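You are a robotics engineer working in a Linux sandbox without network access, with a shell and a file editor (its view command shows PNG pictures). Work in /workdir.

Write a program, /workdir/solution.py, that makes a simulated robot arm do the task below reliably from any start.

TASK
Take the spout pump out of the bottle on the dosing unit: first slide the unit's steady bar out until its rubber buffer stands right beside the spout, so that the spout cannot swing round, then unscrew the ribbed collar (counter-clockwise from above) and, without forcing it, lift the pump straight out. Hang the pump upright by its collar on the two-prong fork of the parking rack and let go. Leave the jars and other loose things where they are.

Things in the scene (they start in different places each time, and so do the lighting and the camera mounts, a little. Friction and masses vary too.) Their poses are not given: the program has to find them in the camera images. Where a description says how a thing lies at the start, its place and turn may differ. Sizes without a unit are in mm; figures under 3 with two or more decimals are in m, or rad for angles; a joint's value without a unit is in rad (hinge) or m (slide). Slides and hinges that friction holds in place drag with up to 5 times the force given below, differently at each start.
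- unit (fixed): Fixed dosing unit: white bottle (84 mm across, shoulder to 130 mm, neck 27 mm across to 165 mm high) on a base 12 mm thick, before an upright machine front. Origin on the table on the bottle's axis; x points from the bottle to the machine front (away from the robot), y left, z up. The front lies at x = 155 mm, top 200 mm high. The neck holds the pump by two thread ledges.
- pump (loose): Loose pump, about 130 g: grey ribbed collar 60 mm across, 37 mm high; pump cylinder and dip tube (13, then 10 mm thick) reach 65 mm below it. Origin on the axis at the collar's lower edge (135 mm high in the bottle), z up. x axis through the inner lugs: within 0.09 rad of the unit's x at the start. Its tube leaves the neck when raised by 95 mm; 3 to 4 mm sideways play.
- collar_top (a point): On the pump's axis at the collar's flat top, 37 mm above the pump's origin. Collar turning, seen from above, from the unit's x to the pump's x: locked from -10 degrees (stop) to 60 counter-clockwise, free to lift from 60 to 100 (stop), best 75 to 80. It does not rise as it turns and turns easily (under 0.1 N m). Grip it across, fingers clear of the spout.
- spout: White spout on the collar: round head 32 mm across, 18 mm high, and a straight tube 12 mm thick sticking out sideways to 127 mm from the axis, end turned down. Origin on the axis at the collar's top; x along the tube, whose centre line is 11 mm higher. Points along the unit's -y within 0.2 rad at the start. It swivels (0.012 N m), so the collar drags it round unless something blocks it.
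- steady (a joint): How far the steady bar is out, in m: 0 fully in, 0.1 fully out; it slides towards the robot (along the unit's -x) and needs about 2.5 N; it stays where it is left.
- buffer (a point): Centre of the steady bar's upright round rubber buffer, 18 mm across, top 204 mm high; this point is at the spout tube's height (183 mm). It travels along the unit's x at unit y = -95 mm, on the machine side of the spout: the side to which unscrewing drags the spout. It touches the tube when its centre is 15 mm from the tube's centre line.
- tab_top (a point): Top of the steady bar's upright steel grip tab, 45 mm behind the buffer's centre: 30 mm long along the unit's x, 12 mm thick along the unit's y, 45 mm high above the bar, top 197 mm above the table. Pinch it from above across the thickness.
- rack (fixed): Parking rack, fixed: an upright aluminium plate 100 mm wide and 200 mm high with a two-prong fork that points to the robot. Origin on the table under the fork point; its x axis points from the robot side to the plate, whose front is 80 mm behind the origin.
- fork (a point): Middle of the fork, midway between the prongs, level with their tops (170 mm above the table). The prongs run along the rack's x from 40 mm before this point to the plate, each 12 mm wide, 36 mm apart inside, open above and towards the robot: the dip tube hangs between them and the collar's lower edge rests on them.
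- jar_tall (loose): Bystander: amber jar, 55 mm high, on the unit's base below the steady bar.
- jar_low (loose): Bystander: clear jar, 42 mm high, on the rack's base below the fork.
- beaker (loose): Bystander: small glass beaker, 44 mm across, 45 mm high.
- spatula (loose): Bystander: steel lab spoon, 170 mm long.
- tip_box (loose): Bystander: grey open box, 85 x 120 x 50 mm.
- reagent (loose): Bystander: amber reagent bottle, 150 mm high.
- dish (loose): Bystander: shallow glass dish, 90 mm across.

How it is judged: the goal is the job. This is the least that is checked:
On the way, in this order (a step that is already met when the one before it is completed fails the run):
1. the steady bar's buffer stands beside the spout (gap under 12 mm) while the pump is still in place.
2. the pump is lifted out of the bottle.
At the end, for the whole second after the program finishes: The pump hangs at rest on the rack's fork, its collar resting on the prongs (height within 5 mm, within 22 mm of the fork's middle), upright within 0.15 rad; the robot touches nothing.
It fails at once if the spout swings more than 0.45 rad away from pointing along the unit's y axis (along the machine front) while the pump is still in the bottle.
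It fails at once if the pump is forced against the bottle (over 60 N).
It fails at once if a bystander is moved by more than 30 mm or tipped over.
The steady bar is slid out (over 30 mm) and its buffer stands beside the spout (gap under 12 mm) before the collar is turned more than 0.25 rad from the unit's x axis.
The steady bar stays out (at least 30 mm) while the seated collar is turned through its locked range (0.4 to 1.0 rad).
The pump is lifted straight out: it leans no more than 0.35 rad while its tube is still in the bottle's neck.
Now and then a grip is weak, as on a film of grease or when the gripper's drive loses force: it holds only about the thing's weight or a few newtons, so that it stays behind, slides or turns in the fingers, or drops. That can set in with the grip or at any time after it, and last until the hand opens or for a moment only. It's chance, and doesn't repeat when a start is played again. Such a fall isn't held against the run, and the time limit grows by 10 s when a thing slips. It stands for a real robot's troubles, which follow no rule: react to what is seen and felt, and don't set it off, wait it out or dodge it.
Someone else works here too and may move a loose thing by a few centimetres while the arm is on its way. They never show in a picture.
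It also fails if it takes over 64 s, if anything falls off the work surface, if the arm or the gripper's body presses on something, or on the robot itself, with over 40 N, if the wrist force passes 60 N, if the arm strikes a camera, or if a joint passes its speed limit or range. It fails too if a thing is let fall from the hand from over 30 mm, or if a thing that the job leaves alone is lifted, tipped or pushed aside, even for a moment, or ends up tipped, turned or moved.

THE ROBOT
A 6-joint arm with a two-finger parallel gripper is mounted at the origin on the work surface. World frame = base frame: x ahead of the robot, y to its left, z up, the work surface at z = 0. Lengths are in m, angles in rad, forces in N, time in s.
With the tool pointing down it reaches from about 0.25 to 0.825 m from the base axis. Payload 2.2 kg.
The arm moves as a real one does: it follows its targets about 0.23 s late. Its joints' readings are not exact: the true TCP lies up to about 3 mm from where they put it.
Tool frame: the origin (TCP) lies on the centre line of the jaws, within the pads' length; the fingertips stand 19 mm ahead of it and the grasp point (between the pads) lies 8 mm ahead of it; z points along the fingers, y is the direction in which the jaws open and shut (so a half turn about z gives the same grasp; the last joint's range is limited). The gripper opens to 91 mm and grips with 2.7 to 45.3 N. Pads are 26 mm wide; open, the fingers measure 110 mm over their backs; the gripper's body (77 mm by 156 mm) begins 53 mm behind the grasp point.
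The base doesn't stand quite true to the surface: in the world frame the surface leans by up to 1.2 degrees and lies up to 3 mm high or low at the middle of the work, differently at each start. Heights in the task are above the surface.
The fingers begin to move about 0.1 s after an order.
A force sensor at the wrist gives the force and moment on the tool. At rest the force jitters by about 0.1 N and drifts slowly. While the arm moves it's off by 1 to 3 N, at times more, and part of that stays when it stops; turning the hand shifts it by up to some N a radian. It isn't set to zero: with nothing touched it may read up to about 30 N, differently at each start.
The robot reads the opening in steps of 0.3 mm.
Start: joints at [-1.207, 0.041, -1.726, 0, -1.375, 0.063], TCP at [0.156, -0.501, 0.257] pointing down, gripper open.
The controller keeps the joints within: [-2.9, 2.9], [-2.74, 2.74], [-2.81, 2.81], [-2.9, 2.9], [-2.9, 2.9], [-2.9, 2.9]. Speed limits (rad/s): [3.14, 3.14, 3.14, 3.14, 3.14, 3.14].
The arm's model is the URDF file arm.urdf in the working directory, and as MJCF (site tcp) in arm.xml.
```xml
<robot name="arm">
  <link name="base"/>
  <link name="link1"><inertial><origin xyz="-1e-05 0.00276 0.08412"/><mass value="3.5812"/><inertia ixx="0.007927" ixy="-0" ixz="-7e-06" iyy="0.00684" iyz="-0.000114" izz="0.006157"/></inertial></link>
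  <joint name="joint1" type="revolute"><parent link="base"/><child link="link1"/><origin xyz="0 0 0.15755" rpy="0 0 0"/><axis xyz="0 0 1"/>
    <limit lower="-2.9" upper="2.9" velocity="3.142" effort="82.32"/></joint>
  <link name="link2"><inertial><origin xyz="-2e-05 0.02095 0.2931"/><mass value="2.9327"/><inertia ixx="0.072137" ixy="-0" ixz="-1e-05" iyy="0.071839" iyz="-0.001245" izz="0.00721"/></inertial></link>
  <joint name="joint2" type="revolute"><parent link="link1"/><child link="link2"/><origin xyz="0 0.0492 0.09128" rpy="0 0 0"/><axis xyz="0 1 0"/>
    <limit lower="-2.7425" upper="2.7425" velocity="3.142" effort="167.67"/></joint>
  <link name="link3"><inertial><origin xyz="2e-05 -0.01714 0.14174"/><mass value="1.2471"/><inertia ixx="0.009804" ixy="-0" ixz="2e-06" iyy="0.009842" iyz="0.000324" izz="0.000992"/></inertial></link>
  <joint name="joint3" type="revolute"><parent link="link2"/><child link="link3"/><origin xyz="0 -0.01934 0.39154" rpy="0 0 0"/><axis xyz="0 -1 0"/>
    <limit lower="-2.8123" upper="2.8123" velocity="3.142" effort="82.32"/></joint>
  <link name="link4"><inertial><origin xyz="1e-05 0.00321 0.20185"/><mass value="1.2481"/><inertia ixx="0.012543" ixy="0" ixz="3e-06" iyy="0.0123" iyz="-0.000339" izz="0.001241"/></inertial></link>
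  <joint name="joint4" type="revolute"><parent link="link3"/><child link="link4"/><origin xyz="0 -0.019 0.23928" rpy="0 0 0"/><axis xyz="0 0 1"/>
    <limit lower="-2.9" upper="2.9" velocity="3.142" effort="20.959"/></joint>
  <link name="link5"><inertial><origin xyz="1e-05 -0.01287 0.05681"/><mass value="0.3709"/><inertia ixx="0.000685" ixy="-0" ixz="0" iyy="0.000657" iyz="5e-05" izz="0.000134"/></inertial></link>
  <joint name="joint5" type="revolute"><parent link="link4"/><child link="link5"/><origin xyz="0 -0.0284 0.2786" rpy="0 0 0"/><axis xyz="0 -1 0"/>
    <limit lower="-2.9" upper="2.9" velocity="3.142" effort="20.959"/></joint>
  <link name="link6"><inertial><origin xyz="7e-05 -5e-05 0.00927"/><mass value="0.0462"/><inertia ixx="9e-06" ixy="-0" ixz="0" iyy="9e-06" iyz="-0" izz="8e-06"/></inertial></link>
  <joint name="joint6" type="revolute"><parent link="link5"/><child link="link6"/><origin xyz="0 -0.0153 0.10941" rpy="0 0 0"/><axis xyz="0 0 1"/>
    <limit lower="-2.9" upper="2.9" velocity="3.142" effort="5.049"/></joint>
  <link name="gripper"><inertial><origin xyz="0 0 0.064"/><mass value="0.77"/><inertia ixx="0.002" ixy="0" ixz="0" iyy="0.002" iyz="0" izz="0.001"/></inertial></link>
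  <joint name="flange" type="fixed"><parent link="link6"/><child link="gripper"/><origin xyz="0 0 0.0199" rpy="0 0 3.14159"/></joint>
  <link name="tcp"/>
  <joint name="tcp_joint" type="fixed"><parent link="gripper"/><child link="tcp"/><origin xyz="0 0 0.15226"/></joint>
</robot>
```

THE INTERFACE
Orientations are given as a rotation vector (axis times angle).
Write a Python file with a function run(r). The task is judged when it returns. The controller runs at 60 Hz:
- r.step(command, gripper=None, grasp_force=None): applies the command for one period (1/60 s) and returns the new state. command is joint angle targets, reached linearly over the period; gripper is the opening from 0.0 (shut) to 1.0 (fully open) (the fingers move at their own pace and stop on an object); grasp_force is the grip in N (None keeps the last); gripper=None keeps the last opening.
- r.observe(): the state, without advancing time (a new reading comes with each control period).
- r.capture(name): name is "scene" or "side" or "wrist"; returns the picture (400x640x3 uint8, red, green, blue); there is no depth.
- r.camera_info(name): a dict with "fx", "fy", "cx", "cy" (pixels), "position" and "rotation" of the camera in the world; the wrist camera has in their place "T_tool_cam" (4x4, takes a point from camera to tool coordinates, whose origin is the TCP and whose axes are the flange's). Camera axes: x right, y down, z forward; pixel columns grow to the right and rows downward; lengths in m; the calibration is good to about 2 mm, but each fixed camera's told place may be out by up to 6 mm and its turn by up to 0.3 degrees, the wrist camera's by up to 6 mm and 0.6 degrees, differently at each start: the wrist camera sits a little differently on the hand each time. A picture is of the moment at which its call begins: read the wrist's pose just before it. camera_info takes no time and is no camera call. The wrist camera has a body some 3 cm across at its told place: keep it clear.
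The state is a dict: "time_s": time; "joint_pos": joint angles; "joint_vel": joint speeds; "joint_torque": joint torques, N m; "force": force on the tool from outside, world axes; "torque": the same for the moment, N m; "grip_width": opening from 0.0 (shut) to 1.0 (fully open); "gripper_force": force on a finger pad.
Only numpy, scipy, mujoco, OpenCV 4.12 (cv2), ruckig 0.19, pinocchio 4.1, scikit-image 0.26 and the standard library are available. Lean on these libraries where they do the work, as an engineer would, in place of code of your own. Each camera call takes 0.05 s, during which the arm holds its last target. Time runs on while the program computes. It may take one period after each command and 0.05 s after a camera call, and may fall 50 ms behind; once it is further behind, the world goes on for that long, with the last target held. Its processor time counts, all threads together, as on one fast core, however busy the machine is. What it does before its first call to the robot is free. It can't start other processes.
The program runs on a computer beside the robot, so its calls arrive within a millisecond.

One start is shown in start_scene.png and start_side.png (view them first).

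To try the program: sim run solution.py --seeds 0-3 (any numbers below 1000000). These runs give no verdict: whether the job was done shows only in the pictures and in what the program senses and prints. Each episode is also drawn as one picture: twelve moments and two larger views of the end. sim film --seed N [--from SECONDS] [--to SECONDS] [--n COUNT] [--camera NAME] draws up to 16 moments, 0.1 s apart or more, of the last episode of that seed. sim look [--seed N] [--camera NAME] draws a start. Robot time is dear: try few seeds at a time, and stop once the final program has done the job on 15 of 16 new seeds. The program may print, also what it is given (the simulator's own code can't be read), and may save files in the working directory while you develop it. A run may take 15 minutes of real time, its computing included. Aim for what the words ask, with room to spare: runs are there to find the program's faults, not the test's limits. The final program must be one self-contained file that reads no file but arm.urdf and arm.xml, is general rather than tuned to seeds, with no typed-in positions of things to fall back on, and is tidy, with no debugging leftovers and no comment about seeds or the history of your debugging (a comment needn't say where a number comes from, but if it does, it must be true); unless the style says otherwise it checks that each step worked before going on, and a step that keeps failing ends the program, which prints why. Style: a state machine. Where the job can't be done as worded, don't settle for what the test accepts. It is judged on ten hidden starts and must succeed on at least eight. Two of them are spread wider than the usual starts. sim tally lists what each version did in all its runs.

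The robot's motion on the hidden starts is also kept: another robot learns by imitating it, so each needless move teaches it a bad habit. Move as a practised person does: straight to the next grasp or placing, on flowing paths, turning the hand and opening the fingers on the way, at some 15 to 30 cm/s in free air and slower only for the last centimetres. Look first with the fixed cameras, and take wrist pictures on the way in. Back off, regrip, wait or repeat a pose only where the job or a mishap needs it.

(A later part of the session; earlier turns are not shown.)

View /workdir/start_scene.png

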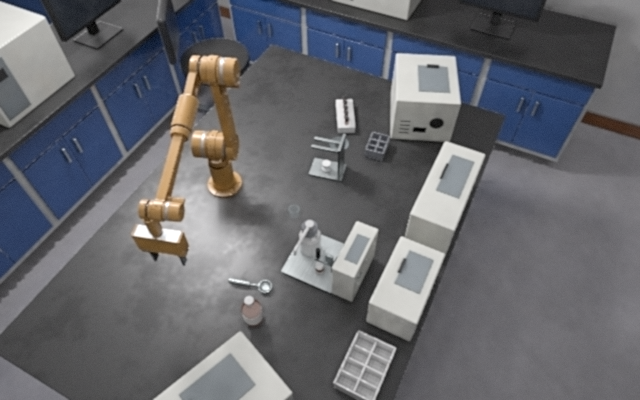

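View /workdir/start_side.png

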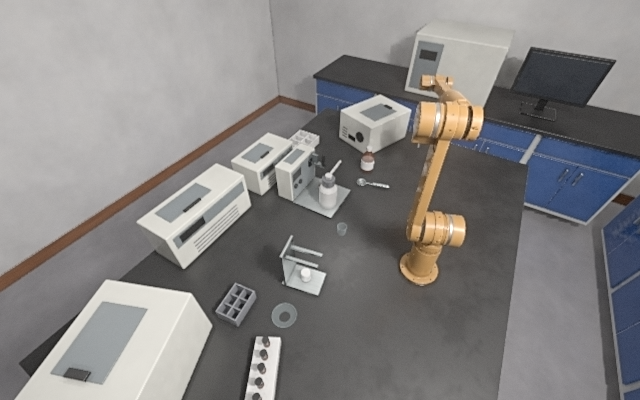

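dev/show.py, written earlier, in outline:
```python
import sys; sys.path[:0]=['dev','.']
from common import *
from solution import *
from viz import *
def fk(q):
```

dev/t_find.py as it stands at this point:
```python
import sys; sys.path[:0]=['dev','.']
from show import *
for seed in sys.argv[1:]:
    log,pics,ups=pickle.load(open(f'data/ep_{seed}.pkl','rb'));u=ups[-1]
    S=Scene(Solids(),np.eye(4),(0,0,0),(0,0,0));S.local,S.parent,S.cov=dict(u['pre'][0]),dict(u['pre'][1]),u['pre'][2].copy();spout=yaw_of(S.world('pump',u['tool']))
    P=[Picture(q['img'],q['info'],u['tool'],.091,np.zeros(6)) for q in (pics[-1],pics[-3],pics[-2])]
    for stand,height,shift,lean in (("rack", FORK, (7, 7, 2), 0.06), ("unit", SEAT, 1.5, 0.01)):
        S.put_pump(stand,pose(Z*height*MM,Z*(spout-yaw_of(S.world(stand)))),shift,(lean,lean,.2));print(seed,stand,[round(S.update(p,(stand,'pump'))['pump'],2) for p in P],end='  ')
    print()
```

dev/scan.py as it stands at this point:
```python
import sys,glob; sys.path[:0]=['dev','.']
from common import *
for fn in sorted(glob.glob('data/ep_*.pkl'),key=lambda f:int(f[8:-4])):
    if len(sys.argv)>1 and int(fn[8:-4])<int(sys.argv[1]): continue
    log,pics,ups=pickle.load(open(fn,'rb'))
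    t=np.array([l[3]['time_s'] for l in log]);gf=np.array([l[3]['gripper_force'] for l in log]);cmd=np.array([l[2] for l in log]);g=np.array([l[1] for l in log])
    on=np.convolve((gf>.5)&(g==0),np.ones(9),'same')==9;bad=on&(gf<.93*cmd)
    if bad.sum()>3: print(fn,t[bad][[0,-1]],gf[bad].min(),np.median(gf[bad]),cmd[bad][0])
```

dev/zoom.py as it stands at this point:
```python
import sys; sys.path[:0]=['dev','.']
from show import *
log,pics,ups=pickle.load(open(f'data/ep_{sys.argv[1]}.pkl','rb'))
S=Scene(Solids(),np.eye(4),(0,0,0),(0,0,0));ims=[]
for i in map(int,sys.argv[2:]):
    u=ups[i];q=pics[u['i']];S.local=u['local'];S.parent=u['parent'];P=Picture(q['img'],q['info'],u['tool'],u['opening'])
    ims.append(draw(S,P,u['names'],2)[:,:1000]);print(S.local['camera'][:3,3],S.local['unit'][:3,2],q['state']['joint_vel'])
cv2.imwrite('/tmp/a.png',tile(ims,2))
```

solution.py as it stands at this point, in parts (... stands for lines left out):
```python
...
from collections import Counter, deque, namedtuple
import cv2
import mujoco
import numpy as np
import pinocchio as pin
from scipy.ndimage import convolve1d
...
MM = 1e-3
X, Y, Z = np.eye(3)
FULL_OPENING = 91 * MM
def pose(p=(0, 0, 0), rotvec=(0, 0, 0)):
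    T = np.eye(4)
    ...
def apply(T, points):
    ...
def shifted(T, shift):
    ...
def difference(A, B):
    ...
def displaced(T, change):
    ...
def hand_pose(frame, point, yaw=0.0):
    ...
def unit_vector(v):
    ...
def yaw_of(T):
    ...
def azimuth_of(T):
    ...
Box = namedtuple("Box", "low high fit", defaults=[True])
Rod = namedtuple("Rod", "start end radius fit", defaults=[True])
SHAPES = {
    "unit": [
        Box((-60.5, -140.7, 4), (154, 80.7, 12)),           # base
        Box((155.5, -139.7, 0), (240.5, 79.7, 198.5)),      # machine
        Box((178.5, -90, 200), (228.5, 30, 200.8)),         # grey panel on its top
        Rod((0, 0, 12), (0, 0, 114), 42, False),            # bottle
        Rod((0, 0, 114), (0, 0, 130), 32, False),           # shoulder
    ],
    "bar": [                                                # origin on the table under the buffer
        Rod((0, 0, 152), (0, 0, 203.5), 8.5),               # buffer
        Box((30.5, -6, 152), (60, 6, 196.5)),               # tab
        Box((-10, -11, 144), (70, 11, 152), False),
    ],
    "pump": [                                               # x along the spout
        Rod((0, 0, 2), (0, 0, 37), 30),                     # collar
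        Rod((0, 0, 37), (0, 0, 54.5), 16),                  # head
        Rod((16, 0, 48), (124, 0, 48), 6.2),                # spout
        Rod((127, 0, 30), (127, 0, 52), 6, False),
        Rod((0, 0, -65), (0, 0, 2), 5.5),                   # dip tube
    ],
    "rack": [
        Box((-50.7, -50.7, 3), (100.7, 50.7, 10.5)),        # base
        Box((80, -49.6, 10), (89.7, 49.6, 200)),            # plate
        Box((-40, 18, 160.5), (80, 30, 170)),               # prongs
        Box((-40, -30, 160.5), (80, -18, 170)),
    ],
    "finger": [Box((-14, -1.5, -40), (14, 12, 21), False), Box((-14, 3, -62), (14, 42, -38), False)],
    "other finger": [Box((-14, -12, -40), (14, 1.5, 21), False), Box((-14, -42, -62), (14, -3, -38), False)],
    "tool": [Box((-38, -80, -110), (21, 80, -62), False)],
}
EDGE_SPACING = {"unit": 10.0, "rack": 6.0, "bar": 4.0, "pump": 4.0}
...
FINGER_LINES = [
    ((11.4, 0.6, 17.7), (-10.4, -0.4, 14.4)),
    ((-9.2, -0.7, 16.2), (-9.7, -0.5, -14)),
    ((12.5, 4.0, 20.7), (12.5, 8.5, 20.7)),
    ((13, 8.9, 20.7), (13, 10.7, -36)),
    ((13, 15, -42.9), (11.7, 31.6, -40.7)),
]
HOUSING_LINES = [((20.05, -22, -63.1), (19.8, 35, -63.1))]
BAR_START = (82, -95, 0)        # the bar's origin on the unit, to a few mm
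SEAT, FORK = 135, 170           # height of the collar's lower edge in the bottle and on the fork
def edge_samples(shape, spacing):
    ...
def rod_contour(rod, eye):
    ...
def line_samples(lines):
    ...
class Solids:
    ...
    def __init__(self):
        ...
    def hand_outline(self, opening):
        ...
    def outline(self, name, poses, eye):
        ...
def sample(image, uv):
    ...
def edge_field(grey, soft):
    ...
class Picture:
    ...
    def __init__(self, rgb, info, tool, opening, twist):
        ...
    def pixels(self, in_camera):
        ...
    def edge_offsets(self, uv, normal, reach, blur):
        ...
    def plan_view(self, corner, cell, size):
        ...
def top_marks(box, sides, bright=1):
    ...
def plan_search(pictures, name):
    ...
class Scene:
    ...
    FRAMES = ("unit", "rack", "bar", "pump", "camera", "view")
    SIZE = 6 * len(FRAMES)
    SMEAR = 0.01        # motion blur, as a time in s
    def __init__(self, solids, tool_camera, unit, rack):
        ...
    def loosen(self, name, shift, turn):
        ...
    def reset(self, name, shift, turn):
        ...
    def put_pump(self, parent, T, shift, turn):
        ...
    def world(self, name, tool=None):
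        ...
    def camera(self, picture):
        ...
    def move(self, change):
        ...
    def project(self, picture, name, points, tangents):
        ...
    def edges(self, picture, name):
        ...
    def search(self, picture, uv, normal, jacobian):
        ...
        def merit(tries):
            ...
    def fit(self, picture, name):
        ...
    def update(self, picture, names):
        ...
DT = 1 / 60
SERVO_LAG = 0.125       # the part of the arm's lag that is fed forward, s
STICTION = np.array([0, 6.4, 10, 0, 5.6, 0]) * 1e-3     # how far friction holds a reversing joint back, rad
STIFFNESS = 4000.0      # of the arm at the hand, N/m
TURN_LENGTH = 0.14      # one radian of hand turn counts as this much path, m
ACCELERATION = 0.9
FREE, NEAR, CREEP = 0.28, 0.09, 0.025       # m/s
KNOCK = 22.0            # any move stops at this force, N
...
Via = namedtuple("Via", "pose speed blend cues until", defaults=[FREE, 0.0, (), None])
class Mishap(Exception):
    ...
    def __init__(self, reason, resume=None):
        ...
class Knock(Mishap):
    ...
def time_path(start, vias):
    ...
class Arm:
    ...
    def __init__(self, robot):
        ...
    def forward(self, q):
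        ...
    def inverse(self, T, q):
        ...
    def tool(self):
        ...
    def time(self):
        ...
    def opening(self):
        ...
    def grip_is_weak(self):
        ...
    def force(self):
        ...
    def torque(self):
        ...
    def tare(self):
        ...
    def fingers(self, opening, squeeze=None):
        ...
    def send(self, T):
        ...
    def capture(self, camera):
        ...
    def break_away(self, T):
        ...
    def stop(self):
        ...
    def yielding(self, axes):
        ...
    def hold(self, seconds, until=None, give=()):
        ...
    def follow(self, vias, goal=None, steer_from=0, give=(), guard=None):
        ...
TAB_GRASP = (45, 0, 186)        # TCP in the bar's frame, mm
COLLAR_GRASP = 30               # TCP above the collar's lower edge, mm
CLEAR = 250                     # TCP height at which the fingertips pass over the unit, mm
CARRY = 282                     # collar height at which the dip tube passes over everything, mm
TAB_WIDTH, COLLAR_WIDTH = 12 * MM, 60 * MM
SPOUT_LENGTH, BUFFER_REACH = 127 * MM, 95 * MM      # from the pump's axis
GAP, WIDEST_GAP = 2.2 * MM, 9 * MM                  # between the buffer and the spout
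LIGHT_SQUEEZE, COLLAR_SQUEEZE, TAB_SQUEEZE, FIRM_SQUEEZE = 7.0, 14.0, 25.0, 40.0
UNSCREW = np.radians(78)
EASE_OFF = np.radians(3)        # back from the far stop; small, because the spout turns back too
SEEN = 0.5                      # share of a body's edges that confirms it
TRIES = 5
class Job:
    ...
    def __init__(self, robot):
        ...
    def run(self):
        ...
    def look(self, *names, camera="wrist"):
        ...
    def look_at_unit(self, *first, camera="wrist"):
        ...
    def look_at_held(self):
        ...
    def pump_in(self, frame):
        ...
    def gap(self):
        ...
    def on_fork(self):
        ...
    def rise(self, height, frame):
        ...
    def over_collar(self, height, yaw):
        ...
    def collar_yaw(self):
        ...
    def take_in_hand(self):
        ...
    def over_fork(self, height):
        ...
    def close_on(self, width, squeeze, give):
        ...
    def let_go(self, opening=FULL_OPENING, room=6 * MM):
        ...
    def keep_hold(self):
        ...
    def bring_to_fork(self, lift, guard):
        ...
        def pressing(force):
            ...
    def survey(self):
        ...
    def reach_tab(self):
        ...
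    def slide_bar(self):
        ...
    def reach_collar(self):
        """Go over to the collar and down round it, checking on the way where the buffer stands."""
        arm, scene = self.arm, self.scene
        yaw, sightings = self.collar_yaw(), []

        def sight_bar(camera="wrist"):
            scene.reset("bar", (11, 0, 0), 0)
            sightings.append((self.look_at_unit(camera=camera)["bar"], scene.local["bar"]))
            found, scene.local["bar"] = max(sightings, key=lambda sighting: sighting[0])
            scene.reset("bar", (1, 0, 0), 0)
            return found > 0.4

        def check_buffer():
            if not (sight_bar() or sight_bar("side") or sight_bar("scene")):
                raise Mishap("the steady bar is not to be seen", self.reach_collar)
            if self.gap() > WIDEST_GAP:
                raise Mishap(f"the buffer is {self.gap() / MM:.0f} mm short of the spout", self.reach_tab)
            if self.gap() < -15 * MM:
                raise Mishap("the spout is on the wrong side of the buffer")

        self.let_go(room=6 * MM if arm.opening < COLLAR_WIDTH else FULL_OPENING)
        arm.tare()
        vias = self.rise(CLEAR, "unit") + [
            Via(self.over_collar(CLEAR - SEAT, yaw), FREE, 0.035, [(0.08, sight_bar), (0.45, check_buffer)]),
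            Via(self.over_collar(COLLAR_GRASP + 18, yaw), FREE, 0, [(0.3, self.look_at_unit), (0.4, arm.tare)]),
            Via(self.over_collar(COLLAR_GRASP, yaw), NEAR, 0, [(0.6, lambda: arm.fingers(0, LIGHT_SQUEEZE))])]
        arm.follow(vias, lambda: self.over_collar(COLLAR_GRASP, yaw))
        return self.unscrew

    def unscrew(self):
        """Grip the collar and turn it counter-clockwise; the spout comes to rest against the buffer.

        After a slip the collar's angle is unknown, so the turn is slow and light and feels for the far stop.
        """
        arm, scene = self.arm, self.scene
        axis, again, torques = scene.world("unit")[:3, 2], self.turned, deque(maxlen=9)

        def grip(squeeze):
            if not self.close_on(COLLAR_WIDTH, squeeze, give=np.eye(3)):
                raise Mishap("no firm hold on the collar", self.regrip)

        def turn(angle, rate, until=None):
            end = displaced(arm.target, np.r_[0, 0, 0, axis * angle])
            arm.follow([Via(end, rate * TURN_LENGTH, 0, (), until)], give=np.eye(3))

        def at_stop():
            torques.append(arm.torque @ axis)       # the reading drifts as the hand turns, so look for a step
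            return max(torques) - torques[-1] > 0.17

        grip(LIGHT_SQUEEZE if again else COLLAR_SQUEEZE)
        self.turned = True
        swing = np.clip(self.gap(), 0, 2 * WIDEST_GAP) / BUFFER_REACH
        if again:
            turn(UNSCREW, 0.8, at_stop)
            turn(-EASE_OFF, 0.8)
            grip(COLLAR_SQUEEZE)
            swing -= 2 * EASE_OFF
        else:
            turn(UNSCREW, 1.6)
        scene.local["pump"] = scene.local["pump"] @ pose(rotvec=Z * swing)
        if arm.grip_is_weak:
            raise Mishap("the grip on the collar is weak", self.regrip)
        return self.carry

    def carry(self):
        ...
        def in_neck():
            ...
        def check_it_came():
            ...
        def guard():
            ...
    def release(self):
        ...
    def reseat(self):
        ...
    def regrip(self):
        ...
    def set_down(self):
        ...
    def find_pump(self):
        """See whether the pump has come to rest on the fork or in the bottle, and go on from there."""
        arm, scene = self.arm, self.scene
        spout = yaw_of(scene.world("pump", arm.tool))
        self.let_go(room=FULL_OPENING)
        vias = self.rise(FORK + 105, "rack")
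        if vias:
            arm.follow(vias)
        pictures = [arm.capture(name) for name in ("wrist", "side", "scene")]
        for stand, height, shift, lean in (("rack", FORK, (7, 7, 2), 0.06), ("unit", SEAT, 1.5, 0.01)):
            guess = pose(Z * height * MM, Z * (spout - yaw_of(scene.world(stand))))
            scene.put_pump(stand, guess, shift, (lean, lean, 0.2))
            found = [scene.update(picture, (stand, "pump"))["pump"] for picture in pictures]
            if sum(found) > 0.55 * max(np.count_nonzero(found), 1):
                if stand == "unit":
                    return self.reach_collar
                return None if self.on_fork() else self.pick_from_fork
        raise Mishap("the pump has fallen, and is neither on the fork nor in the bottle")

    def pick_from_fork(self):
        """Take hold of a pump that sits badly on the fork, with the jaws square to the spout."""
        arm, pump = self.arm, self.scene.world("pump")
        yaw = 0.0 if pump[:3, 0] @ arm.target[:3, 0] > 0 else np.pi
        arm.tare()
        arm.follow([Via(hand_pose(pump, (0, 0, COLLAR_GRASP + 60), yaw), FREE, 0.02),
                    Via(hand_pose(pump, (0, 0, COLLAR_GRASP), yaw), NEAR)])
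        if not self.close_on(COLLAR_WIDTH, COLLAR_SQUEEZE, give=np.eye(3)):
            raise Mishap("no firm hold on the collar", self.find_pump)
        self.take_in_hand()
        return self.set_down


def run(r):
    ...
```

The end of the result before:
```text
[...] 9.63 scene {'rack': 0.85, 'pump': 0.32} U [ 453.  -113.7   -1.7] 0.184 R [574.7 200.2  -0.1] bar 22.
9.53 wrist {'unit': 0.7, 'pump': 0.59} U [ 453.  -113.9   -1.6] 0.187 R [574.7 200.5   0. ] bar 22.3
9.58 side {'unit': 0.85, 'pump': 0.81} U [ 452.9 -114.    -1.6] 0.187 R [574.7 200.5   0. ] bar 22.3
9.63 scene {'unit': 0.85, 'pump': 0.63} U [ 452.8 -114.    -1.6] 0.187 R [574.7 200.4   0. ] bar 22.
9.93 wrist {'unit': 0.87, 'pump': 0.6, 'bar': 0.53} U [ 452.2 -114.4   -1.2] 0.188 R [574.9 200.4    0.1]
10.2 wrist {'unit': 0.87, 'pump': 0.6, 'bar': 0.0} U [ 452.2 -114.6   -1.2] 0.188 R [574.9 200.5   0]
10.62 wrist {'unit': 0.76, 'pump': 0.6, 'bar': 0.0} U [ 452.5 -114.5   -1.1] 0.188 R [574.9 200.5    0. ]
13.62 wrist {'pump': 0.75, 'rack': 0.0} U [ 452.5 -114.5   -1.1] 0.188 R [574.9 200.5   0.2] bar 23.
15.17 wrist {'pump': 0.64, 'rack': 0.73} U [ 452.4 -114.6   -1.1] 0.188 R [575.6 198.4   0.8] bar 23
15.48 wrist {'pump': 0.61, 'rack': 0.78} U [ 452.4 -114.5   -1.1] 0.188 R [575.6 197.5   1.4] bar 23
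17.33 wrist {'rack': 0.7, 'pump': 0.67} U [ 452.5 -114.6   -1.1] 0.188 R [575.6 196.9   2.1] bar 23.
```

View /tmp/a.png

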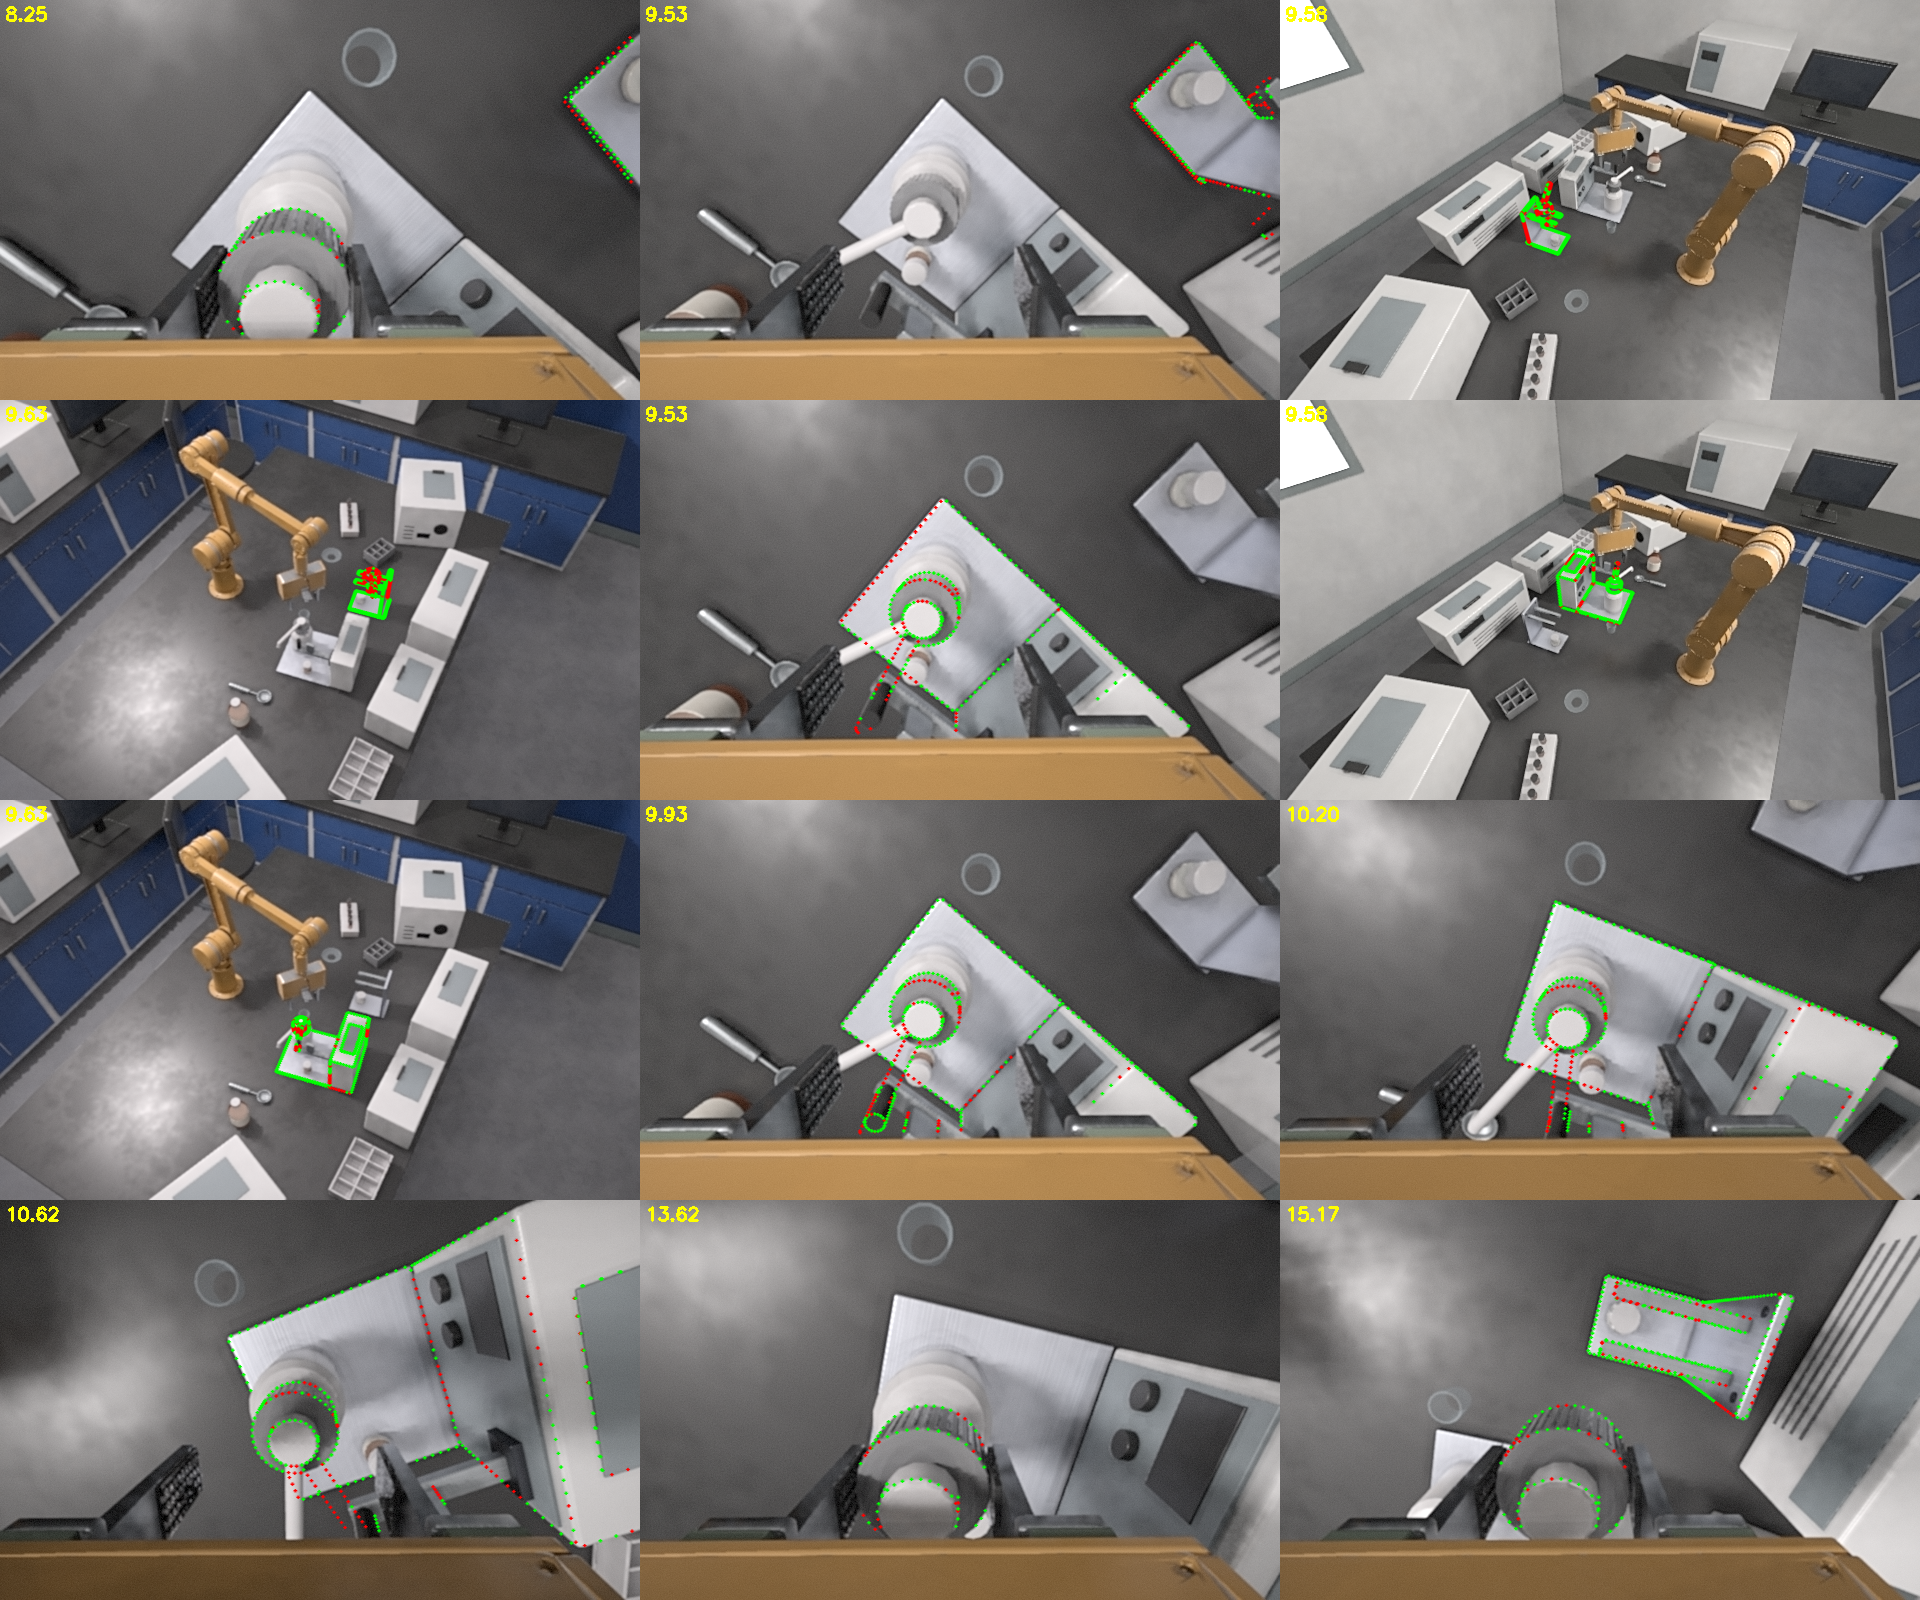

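```bash
cd /workdir; python - <<'E'
s=open('solution.py').read()
a=s.index('        for stand, height, shift, lean in (("rack"');b=s.index('    def pick_from_fork')
s=s[:a]+'''        fits = []
        for stand, height, shift, lean in (("rack", FORK, (7, 7, 2), 0.06), ("unit", SEAT, 1.5, 0.01)):
            for swing in np.linspace(-0.6, 0.6, 7):
                guess = pose(Z * height * MM, Z * (spout + swing - yaw_of(scene.world(stand))))
                scene.put_pump(stand, guess, shift, (lean, lean, 0.1))
                found = [scene.update(picture, (stand, "pump"))["pump"] for picture in pictures]
                fits.append((sum(found) / max(np.count_nonzero(found), 1), stand, scene.local["pump"]))
        found, stand, place = max(fits, key=lambda fit: fit[0])
        if found < 0.6:
            raise Mishap("the pump has fallen, and is neither on the fork nor in the bottle")
        scene.put_pump(stand, place, 1, (0.01, 0.01, 0.03))
        if stand == "unit":
            return self.reach_collar
        return None if self.on_fork() else self.pick_from_fork

'''+s[b:]
s=s.replace('''            if self.gap() > WIDEST_GAP:
''','''            if self.gap() > WIDEST_GAP and not self.turned:
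''')
s=s.replace("swing = np.clip(self.gap(), 0, 2 * WIDEST_GAP) / BUFFER_REACH","swing = np.clip(self.gap() / BUFFER_REACH, 0, 0.4)")
open('solution.py','w').write(s)
E
cat > dev/t_find.py <<'E'
import sys,time; sys.path[:0]=['dev','.']
from show import *
sol=Solids()
for seed in sys.argv[1:]:
    log,pics,ups=pickle.load(open(f'data/ep_{seed}.pkl','rb'))
    k=[i for i,u in enumerate(ups) if i>3 and pics[u['i']]['cam']=='side'][0];i=ups[k]['i'];old=int(seed)<31
    u=ups[k if old else k-1]
    S=Scene(sol,np.eye(4),(0,0,0),(0,0,0));S.local,S.parent,S.cov=dict(u['pre'][0]),dict(u['pre'][1]),u['pre'][2].copy();spout=yaw_of(S.world('pump',u['tool']))
    P=[Picture(pics[j]['img'],pics[j]['info'],u['tool'],.091,np.zeros(6)) for j in ((i+2,i,i+1) if old else (i-1,i,i+1))];t=time.process_time();fits=[]
    for stand,height,shift,lean in (("rack", FORK, (7, 7, 2), 0.06), ("unit", SEAT, 1.5, 0.01)):
        for sw in np.linspace(-.6,.6,7):
            S.put_pump(stand,pose(Z*height*MM,Z*(spout+sw-yaw_of(S.world(stand)))),shift,(lean,lean,.1));f=[S.update(p,(stand,'pump'))['pump'] for p in P]
            fits.append((round(float(sum(f)/max(np.count_nonzero(f),1)),2),stand,round(float(yaw_of(S.local['pump'])+np.pi/2),2)))
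    print(seed,sorted(fits)[::-1][:4],round(time.process_time()-t,2))
E
OMP_NUM_THREADS=1 python dev/t_find.py 25 26 27 28 29 30 38 35 36 39
cat > dev/t_survey.py <<'E'
import sys,glob; sys.path[:0]=['dev','.']
from show import *
sol=Solids();R=[]
for fn in sorted(glob.glob('data/ep_*.pkl')):
    log,pics,ups=pickle.load(open(fn,'rb'));P=[Picture(q['img'],q['info'],fk(q['state']['joint_pos']),.091,np.zeros(6)) for q in pics[:3]]
    S=Scene(sol,pics[2]['info']['T_tool_cam'],plan_search(P[:2],'unit'),plan_search(P[:2],'rack'));f=[S.update(p,('unit','rack','pump')) for p in P[:2]];t=S.update(P[2],['tool'])['tool']
    L=ups[-1]['local'];R.append([*(np.linalg.norm(S.local[n][:3,3]-L[n][:3,3])*1000 for n in('unit','rack')),max(x['unit'] for x in f),max(x['rack'] for x in f),t])
print(len(R),'min',np.min(R,0),'max',np.max(R,0))
E
python dev/t_survey.py
```

```text
25 [(0.33, 'unit', -0.34), (0.33, 'unit', -0.36), (0.33, 'rack', 0.06), (0.32, 'rack', -0.15)] 1.07
26 [(0.48, 'unit', 0.39), (0.47, 'unit', -0.28), (0.46, 'unit', -0.25), (0.46, 'unit', -0.3)] 1.19
27 [(0.41, 'rack', 1.0), (0.35, 'unit', 0.79), (0.35, 'unit', 0.31), (0.35, 'unit', 0.3)] 1.17
28 [(0.42, 'rack', 0.08), (0.36, 'rack', 0.19), (0.34, 'rack', -0.37), (0.33, 'unit', 0.34)] 1.15
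29 [(0.32, 'unit', 0.13), (0.32, 'unit', -0.43), (0.32, 'rack', -0.1), (0.31, 'unit', 0.85)] 1.17
30 [(0.34, 'unit', -0.07), (0.34, 'rack', 0.24), (0.33, 'rack', 0.48), (0.32, 'rack', -0.25)] 1.22
38 [(0.36, 'rack', -0.01), (0.36, 'rack', -0.02), (0.35, 'rack', -0.47), (0.33, 'rack', 0.67)] 1.05
35 [(0.82, 'unit', -0.37), (0.8, 'unit', -0.38), (0.7, 'unit', 0.25), (0.7, 'unit', 0.23)] 1.19
36 [(0.82, 'unit', 0.06), (0.81, 'unit', 0.06), (0.81, 'unit', 0.06), (0.65, 'unit', 0.26)] 1.2
39 [(0.73, 'rack', -0.02), (0.63, 'rack', 0.57), (0.63, 'rack', 0.29), (0.62, 'rack', 0.14)] 1.09
39 min [1.7034 1.087  0.8029 0.7094 0.6087] max [ 9.253  10.587   0.9496  0.9525  0.95  ]
```

```bash
cd /workdir; sed -i 's/        self.let_go(room=6 \* MM if arm.opening < COLLAR_WIDTH else FULL_OPENING)/        self.let_go(room=2 * MM)/' solution.py; grep -n "room=2" solution.py; awk 'length>120' solution.py; md5sum solution.py; sim run solution.py --seeds 5001-5008 | tee /tmp/f1.txt | grep -vE 'survey|printed|  (reach_tab|slide_bar|reach_collar|unscrew|carry)$'
```

```text
933:        self.let_go(room=2 * MM)
0a727eb556bd28840ded6c4b71aaf8d5  solution.py
seed 5001: ran (13.64 s, 0.07 s of it while the program computed)
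  peaks (forces smoothed over 0.04 s; joint_speed as a share of its limit): {'wrist_N': 12.65, 'joint_speed': 0.64}
     11.4 s  release
    Done: the pump hangs on the fork.
seed 5002: ran (13.42 s, 0.08 s of it while the program computed)
  peaks (forces smoothed over 0.04 s; joint_speed as a share of its limit): {'wrist_N': 11.03, 'joint_speed': 0.51}
     11.2 s  release
    Done: the pump hangs on the fork.
seed 5003: ran (14.52 s, 0.08 s of it while the program computed)
  peaks (forces smoothed over 0.04 s; joint_speed as a share of its limit): {'wrist_N': 14.29, 'joint_speed': 0.51}
     12.2 s  release
    Done: the pump hangs on the fork.
seed 5004: ran (13.92 s, 0.07 s of it while the program computed)
  peaks (forces smoothed over 0.04 s; joint_speed as a share of its limit): {'wrist_N': 13.16, 'joint_speed': 0.65}
     11.7 s  release
    Done: the pump hangs on the fork.
seed 5005: ran (13.79 s, 0.07 s of it while the program computed)
  peaks (forces smoothed over 0.04 s; joint_speed as a share of its limit): {'wrist_N': 12.23, 'joint_speed': 0.65}
     11.5 s  release
    Done: the pump hangs on the fork.
seed 5006: ran (13.54 s, 0.07 s of it while the program computed)
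  peaks (forces smoothed over 0.04 s; joint_speed as a share of its limit): {'wrist_N': 14.28, 'joint_speed': 0.51}
     11.3 s  release
    Done: the pump hangs on the fork.
seed 5007: ran (13.79 s, 0.09 s of it while the program computed)
  peaks (forces smoothed over 0.04 s; joint_speed as a share of its limit): {'wrist_N': 13.47, 'joint_speed': 0.65}
     11.5 s  release
    Done: the pump hangs on the fork.
seed 5008: ran (14.22 s, 0.1 s of it while the program computed)
  peaks (forces smoothed over 0.04 s; joint_speed as a share of its limit): {'wrist_N': 11.39, 'joint_speed': 0.51}
     11.9 s  release
    Done: the pump hangs on the fork.
seed 5001 drawn, picture: /workdir/pics/film_82_5001.png
seed 5002 drawn, picture: /workdir/pics/film_82_5002.png
seed 5003 drawn, picture: /workdir/pics/film_82_5003.png
seed 5004 drawn, picture: /workdir/pics/film_82_5004.png
seed 5005 drawn, picture: /workdir/pics/film_82_5005.png
seed 5006 drawn, picture: /workdir/pics/film_82_5006.png
seed 5007 drawn, picture: /workdir/pics/film_82_5007.png
seed 5008 drawn, picture: /workdir/pics/film_82_5008.png
8 run
```

```bash
cd /workdir; sim run solution.py --seeds 5009-5016 | tee /tmp/f2.txt | grep -vE 'survey|printed|drawn|  (reach_tab|slide_bar|reach_collar|unscrew|carry)$'; python - <<'E'
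import cv2,glob,numpy as np
ims=[]
for s in range(5001,5017):
    im=cv2.imread(sorted(glob.glob(f'/workdir/pics/film_*_{s}.png'))[-1]);b=im[675:]
    t=np.hstack([cv2.resize(b[40:400,90:450],(240,240),interpolation=cv2.INTER_AREA),b[70:330,770:1020][:240,:240]]);cv2.putText(t,str(s),(5,20),0,.6,(0,255,255),2);ims.append(t)
cv2.imwrite('/tmp/a.png',np.vstack([np.hstack(ims[i:i+4]) for i in range(0,16,4)]))
E
```

View /tmp/a.png

```text
seed 5009: ran (13.38 s, 0.08 s of it while the program computed)
  peaks (forces smoothed over 0.04 s; joint_speed as a share of its limit): {'wrist_N': 14.61, 'joint_speed': 0.51}
     11.1 s  release
    Done: the pump hangs on the fork.
seed 5010: ran (13.35 s, 0.08 s of it while the program computed)
  peaks (forces smoothed over 0.04 s; joint_speed as a share of its limit): {'wrist_N': 11.98, 'joint_speed': 0.51}
     11.1 s  release
    Done: the pump hangs on the fork.
seed 5011: ran (14.03 s, 0.08 s of it while the program computed)
  peaks (forces smoothed over 0.04 s; joint_speed as a share of its limit): {'wrist_N': 14.2, 'joint_speed': 0.51}
     11.8 s  release
    Done: the pump hangs on the fork.
seed 5012: ran (14.28 s, 0.1 s of it while the program computed)
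  peaks (forces smoothed over 0.04 s; joint_speed as a share of its limit): {'wrist_N': 11.55, 'joint_speed': 0.51}
     12.0 s  release
    Done: the pump hangs on the fork.
seed 5013: ran (13.82 s, 0.07 s of it while the program computed)
  peaks (forces smoothed over 0.04 s; joint_speed as a share of its limit): {'wrist_N': 12.53, 'joint_speed': 0.51}
     11.6 s  release
    Done: the pump hangs on the fork.
seed 5014: ran (14.57 s, 0.07 s of it while the program computed)
  peaks (forces smoothed over 0.04 s; joint_speed as a share of its limit): {'wrist_N': 13.28, 'joint_speed': 0.51}
     12.3 s  release
    Done: the pump hangs on the fork.
seed 5015: ran (13.25 s, 0.08 s of it while the program computed)
  peaks (forces smoothed over 0.04 s; joint_speed as a share of its limit): {'wrist_N': 12.43, 'joint_speed': 0.51}
     11.0 s  release
    Done: the pump hangs on the fork.
seed 5016: ran (13.03 s, 0.08 s of it while the program computed)
  peaks (forces smoothed over 0.04 s; joint_speed as a share of its limit): {'wrist_N': 13.94, 'joint_speed': 0.51}
     10.8 s  release
    Done: the pump hangs on the fork.
8 run
```

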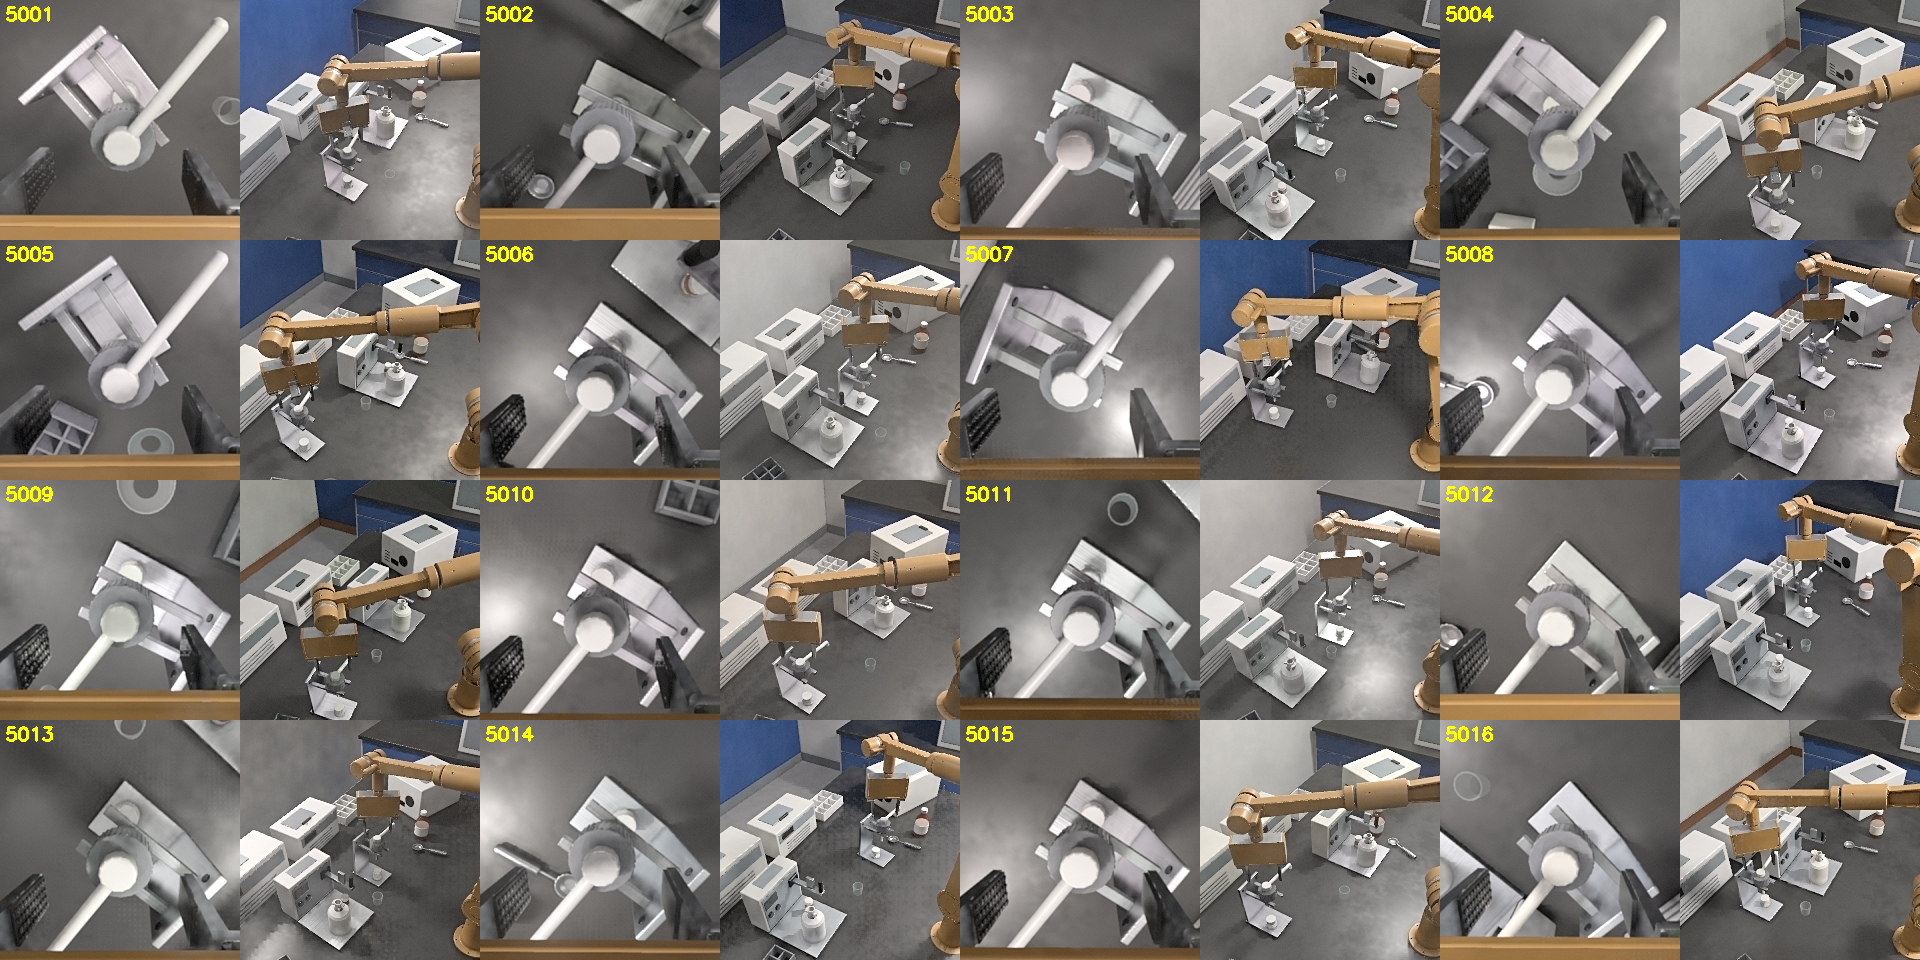

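```bash
cd /workdir; cat > dev/t_replay.py <<'E'
import sys; sys.path[:0]=['dev','.']
from show import *
for seed in (35,39,38):
    log,pics,ups=pickle.load(open(f'data/ep_{seed}.pkl','rb'))
    k=[i for i,u in enumerate(ups) if i>3 and pics[u['i']]['cam']=='side'][0];i=ups[k]['i'];u=ups[k-1];P={p['cam']:p for p in pics[i-1:i+2]}
    class R:
        t=0
        def observe(s): return dict(P['wrist']['state'],time_s=s.t)
        def step(s,*a,**k): s.t+=1/60;return s.observe()
        def capture(s,n): return P[n]['img']
        def camera_info(s,n): return P[n]['info']
    j=Job(R());j.scene=S=Scene(j.solids,np.eye(4),(0,0,0),(0,0,0));S.local,S.parent,S.cov=dict(u['pre'][0]),dict(u['pre'][1]),u['pre'][2].copy()
    try: print(seed,j.find_pump().__name__)
    except Mishap as m: print(seed,'Mishap:',m)
E
python dev/t_replay.py; wc -l solution.py; grep -c "def find_pump" solution.py; grep -nE "print|open\(|seed|import" solution.py; md5sum solution.py; sim tally solution.py | tail -8; sim film --seed 5004 --from 3 --to 9 --n 12 --camera wrist
```

```text
35 reach_collar
39 pick_from_fork
38 Mishap: the pump has fallen, and is neither on the fork nor in the bottle
1082 solution.py
1
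9:from collections import Counter, deque, namedtuple
11:import cv2
12:import mujoco
13:import numpy as np
14:import pinocchio as pin
15:from scipy.ndimage import convolve1d
729:            print(f"{self.arm.time:5.1f} s  {state.__name__}")
733:                print(f"{self.arm.time:5.1f} s  {state.__name__} failed: {mishap}")
737:                    print(f"Giving up in {state.__name__}: {mishap}.")
740:        print("Done: the pump hangs on the fork.")
0a727eb556bd28840ded6c4b71aaf8d5  solution.py
version 4, dev/probe2.py: 3 runs, on seeds 5-7; peak wrist force 3 N, highest fall 0 mm, largest shift of a thing to be left alone 0 mm
version 5, dev/rec.py: 3 runs, on seeds 19-21; peak wrist force 12 N, highest fall 0 mm, largest shift of a thing to be left alone 0 mm
version 6, dev/rec.py: 8 runs, on seeds 0-7; peak wrist force 18 N, highest fall 0 mm, largest shift of a thing to be left alone 0 mm
version 7, dev/rec.py: 17 runs, on seeds 2-17; peak wrist force 24 N, highest fall 0 mm, largest shift of a thing to be left alone 0 mm
version 8, dev/inject.py: 9 runs, on seeds 22-30; peak wrist force 43 N, highest fall 186 mm, largest shift of a thing to be left alone 381 mm
version 9, dev/rec.py: 2 runs, on seeds 31-32; peak wrist force 13 N, highest fall 0 mm, largest shift of a thing to be left alone 0 mm
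version 10, dev/inject.py: 7 runs, on seeds 33-39; peak wrist force 24 N, highest fall 160 mm, largest shift of a thing to be left alone 166 mm
version 11, solution.py as it stands: 16 runs, on seeds 5001-5016; peak wrist force 15 N, highest fall 0 mm, largest shift of a thing to be left alone 0 mm
picture: /workdir/pics/part_0_5004.png
```

View /workdir/pics/part_0_5004.png

```bash
cd /workdir; sim tally; sed -n 1,40p solution.py | head -12; rm -rf __pycache__
```

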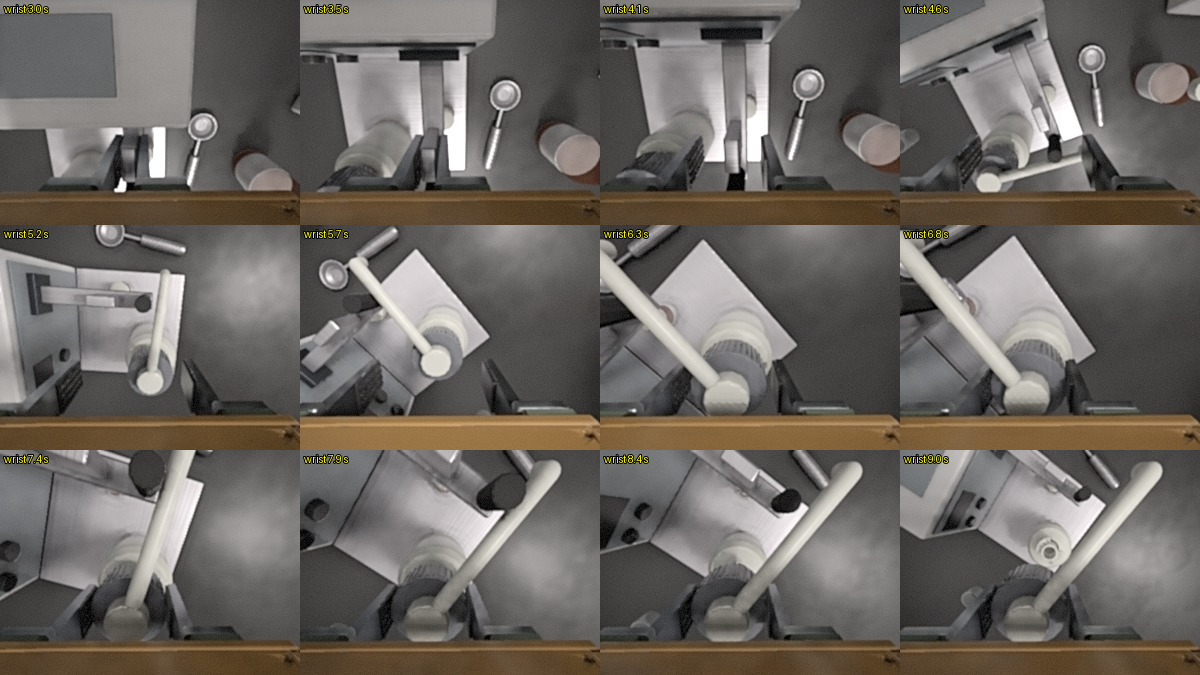

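```text
version 1, dev/probe0.py: 3 runs, on seeds 0-2; peak wrist force 0 N, highest fall 0 mm, largest shift of a thing to be left alone 0 mm
version 2, dev/probe0.py: 21 runs, on seeds 3-23; peak wrist force 0 N, highest fall 0 mm, largest shift of a thing to be left alone 0 mm
version 3, dev/probe1.py: 1 runs, on seeds 19; peak wrist force 2 N, highest fall 0 mm, largest shift of a thing to be left alone 0 mm
version 4, dev/probe2.py: 3 runs, on seeds 5-7; peak wrist force 3 N, highest fall 0 mm, largest shift of a thing to be left alone 0 mm
version 5, dev/rec.py: 3 runs, on seeds 19-21; peak wrist force 12 N, highest fall 0 mm, largest shift of a thing to be left alone 0 mm
version 6, dev/rec.py: 8 runs, on seeds 0-7; peak wrist force 18 N, highest fall 0 mm, largest shift of a thing to be left alone 0 mm
version 7, dev/rec.py: 17 runs, on seeds 2-17; peak wrist force 24 N, highest fall 0 mm, largest shift of a thing to be left alone 0 mm
version 8, dev/inject.py: 9 runs, on seeds 22-30; peak wrist force 43 N, highest fall 186 mm, largest shift of a thing to be left alone 381 mm
version 9, dev/rec.py: 2 runs, on seeds 31-32; peak wrist force 13 N, highest fall 0 mm, largest shift of a thing to be left alone 0 mm
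version 10, dev/inject.py: 7 runs, on seeds 33-39; peak wrist force 24 N, highest fall 160 mm, largest shift of a thing to be left alone 166 mm
version 11, solution.py as it stands: 16 runs, on seeds 5001-5016; peak wrist force 15 N, highest fall 0 mm, largest shift of a thing to be left alone 0 mm
"""Take the spout pump out of the dosing unit's bottle and hang it on the parking rack.

Perception: the unit and the rack are found in plan views from the fixed cameras. Their poses,
the steady bar, the pump and the wrist camera's mount are then refined by matching model edges
to each picture, with wrist pictures taken on the move.
Motion: blended Cartesian paths that ease towards the latest estimate and yield to contact.
Job: a state machine whose states check their result and name the state to resume after a mishap.
"""
from collections import Counter, deque, namedtuple

import cv2
import mujoco
```

```bash
cd /workdir && md5sum solution.py && wc -l solution.py && python -c "import ast;ast.parse(open('solution.py').read());print('parses')" && grep -n -i "seed\|debug\|open(" solution.py; sim tally | tail -40
```

```text
0a727eb556bd28840ded6c4b71aaf8d5  solution.py
1082 solution.py
parses
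version 1, dev/probe0.py: 3 runs, on seeds 0-2; peak wrist force 0 N, highest fall 0 mm, largest shift of a thing to be left alone 0 mm
version 2, dev/probe0.py: 21 runs, on seeds 3-23; peak wrist force 0 N, highest fall 0 mm, largest shift of a thing to be left alone 0 mm
version 3, dev/probe1.py: 1 runs, on seeds 19; peak wrist force 2 N, highest fall 0 mm, largest shift of a thing to be left alone 0 mm
version 4, dev/probe2.py: 3 runs, on seeds 5-7; peak wrist force 3 N, highest fall 0 mm, largest shift of a thing to be left alone 0 mm
version 5, dev/rec.py: 3 runs, on seeds 19-21; peak wrist force 12 N, highest fall 0 mm, largest shift of a thing to be left alone 0 mm
version 6, dev/rec.py: 8 runs, on seeds 0-7; peak wrist force 18 N, highest fall 0 mm, largest shift of a thing to be left alone 0 mm
version 7, dev/rec.py: 17 runs, on seeds 2-17; peak wrist force 24 N, highest fall 0 mm, largest shift of a thing to be left alone 0 mm
version 8, dev/inject.py: 9 runs, on seeds 22-30; peak wrist force 43 N, highest fall 186 mm, largest shift of a thing to be left alone 381 mm
version 9, dev/rec.py: 2 runs, on seeds 31-32; peak wrist force 13 N, highest fall 0 mm, largest shift of a thing to be left alone 0 mm
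version 10, dev/inject.py: 7 runs, on seeds 33-39; peak wrist force 24 N, highest fall 160 mm, largest shift of a thing to be left alone 166 mm
version 11, solution.py as it stands: 16 runs, on seeds 5001-5016; peak wrist force 15 N, highest fall 0 mm, largest shift of a thing to be left alone 0 mm
```

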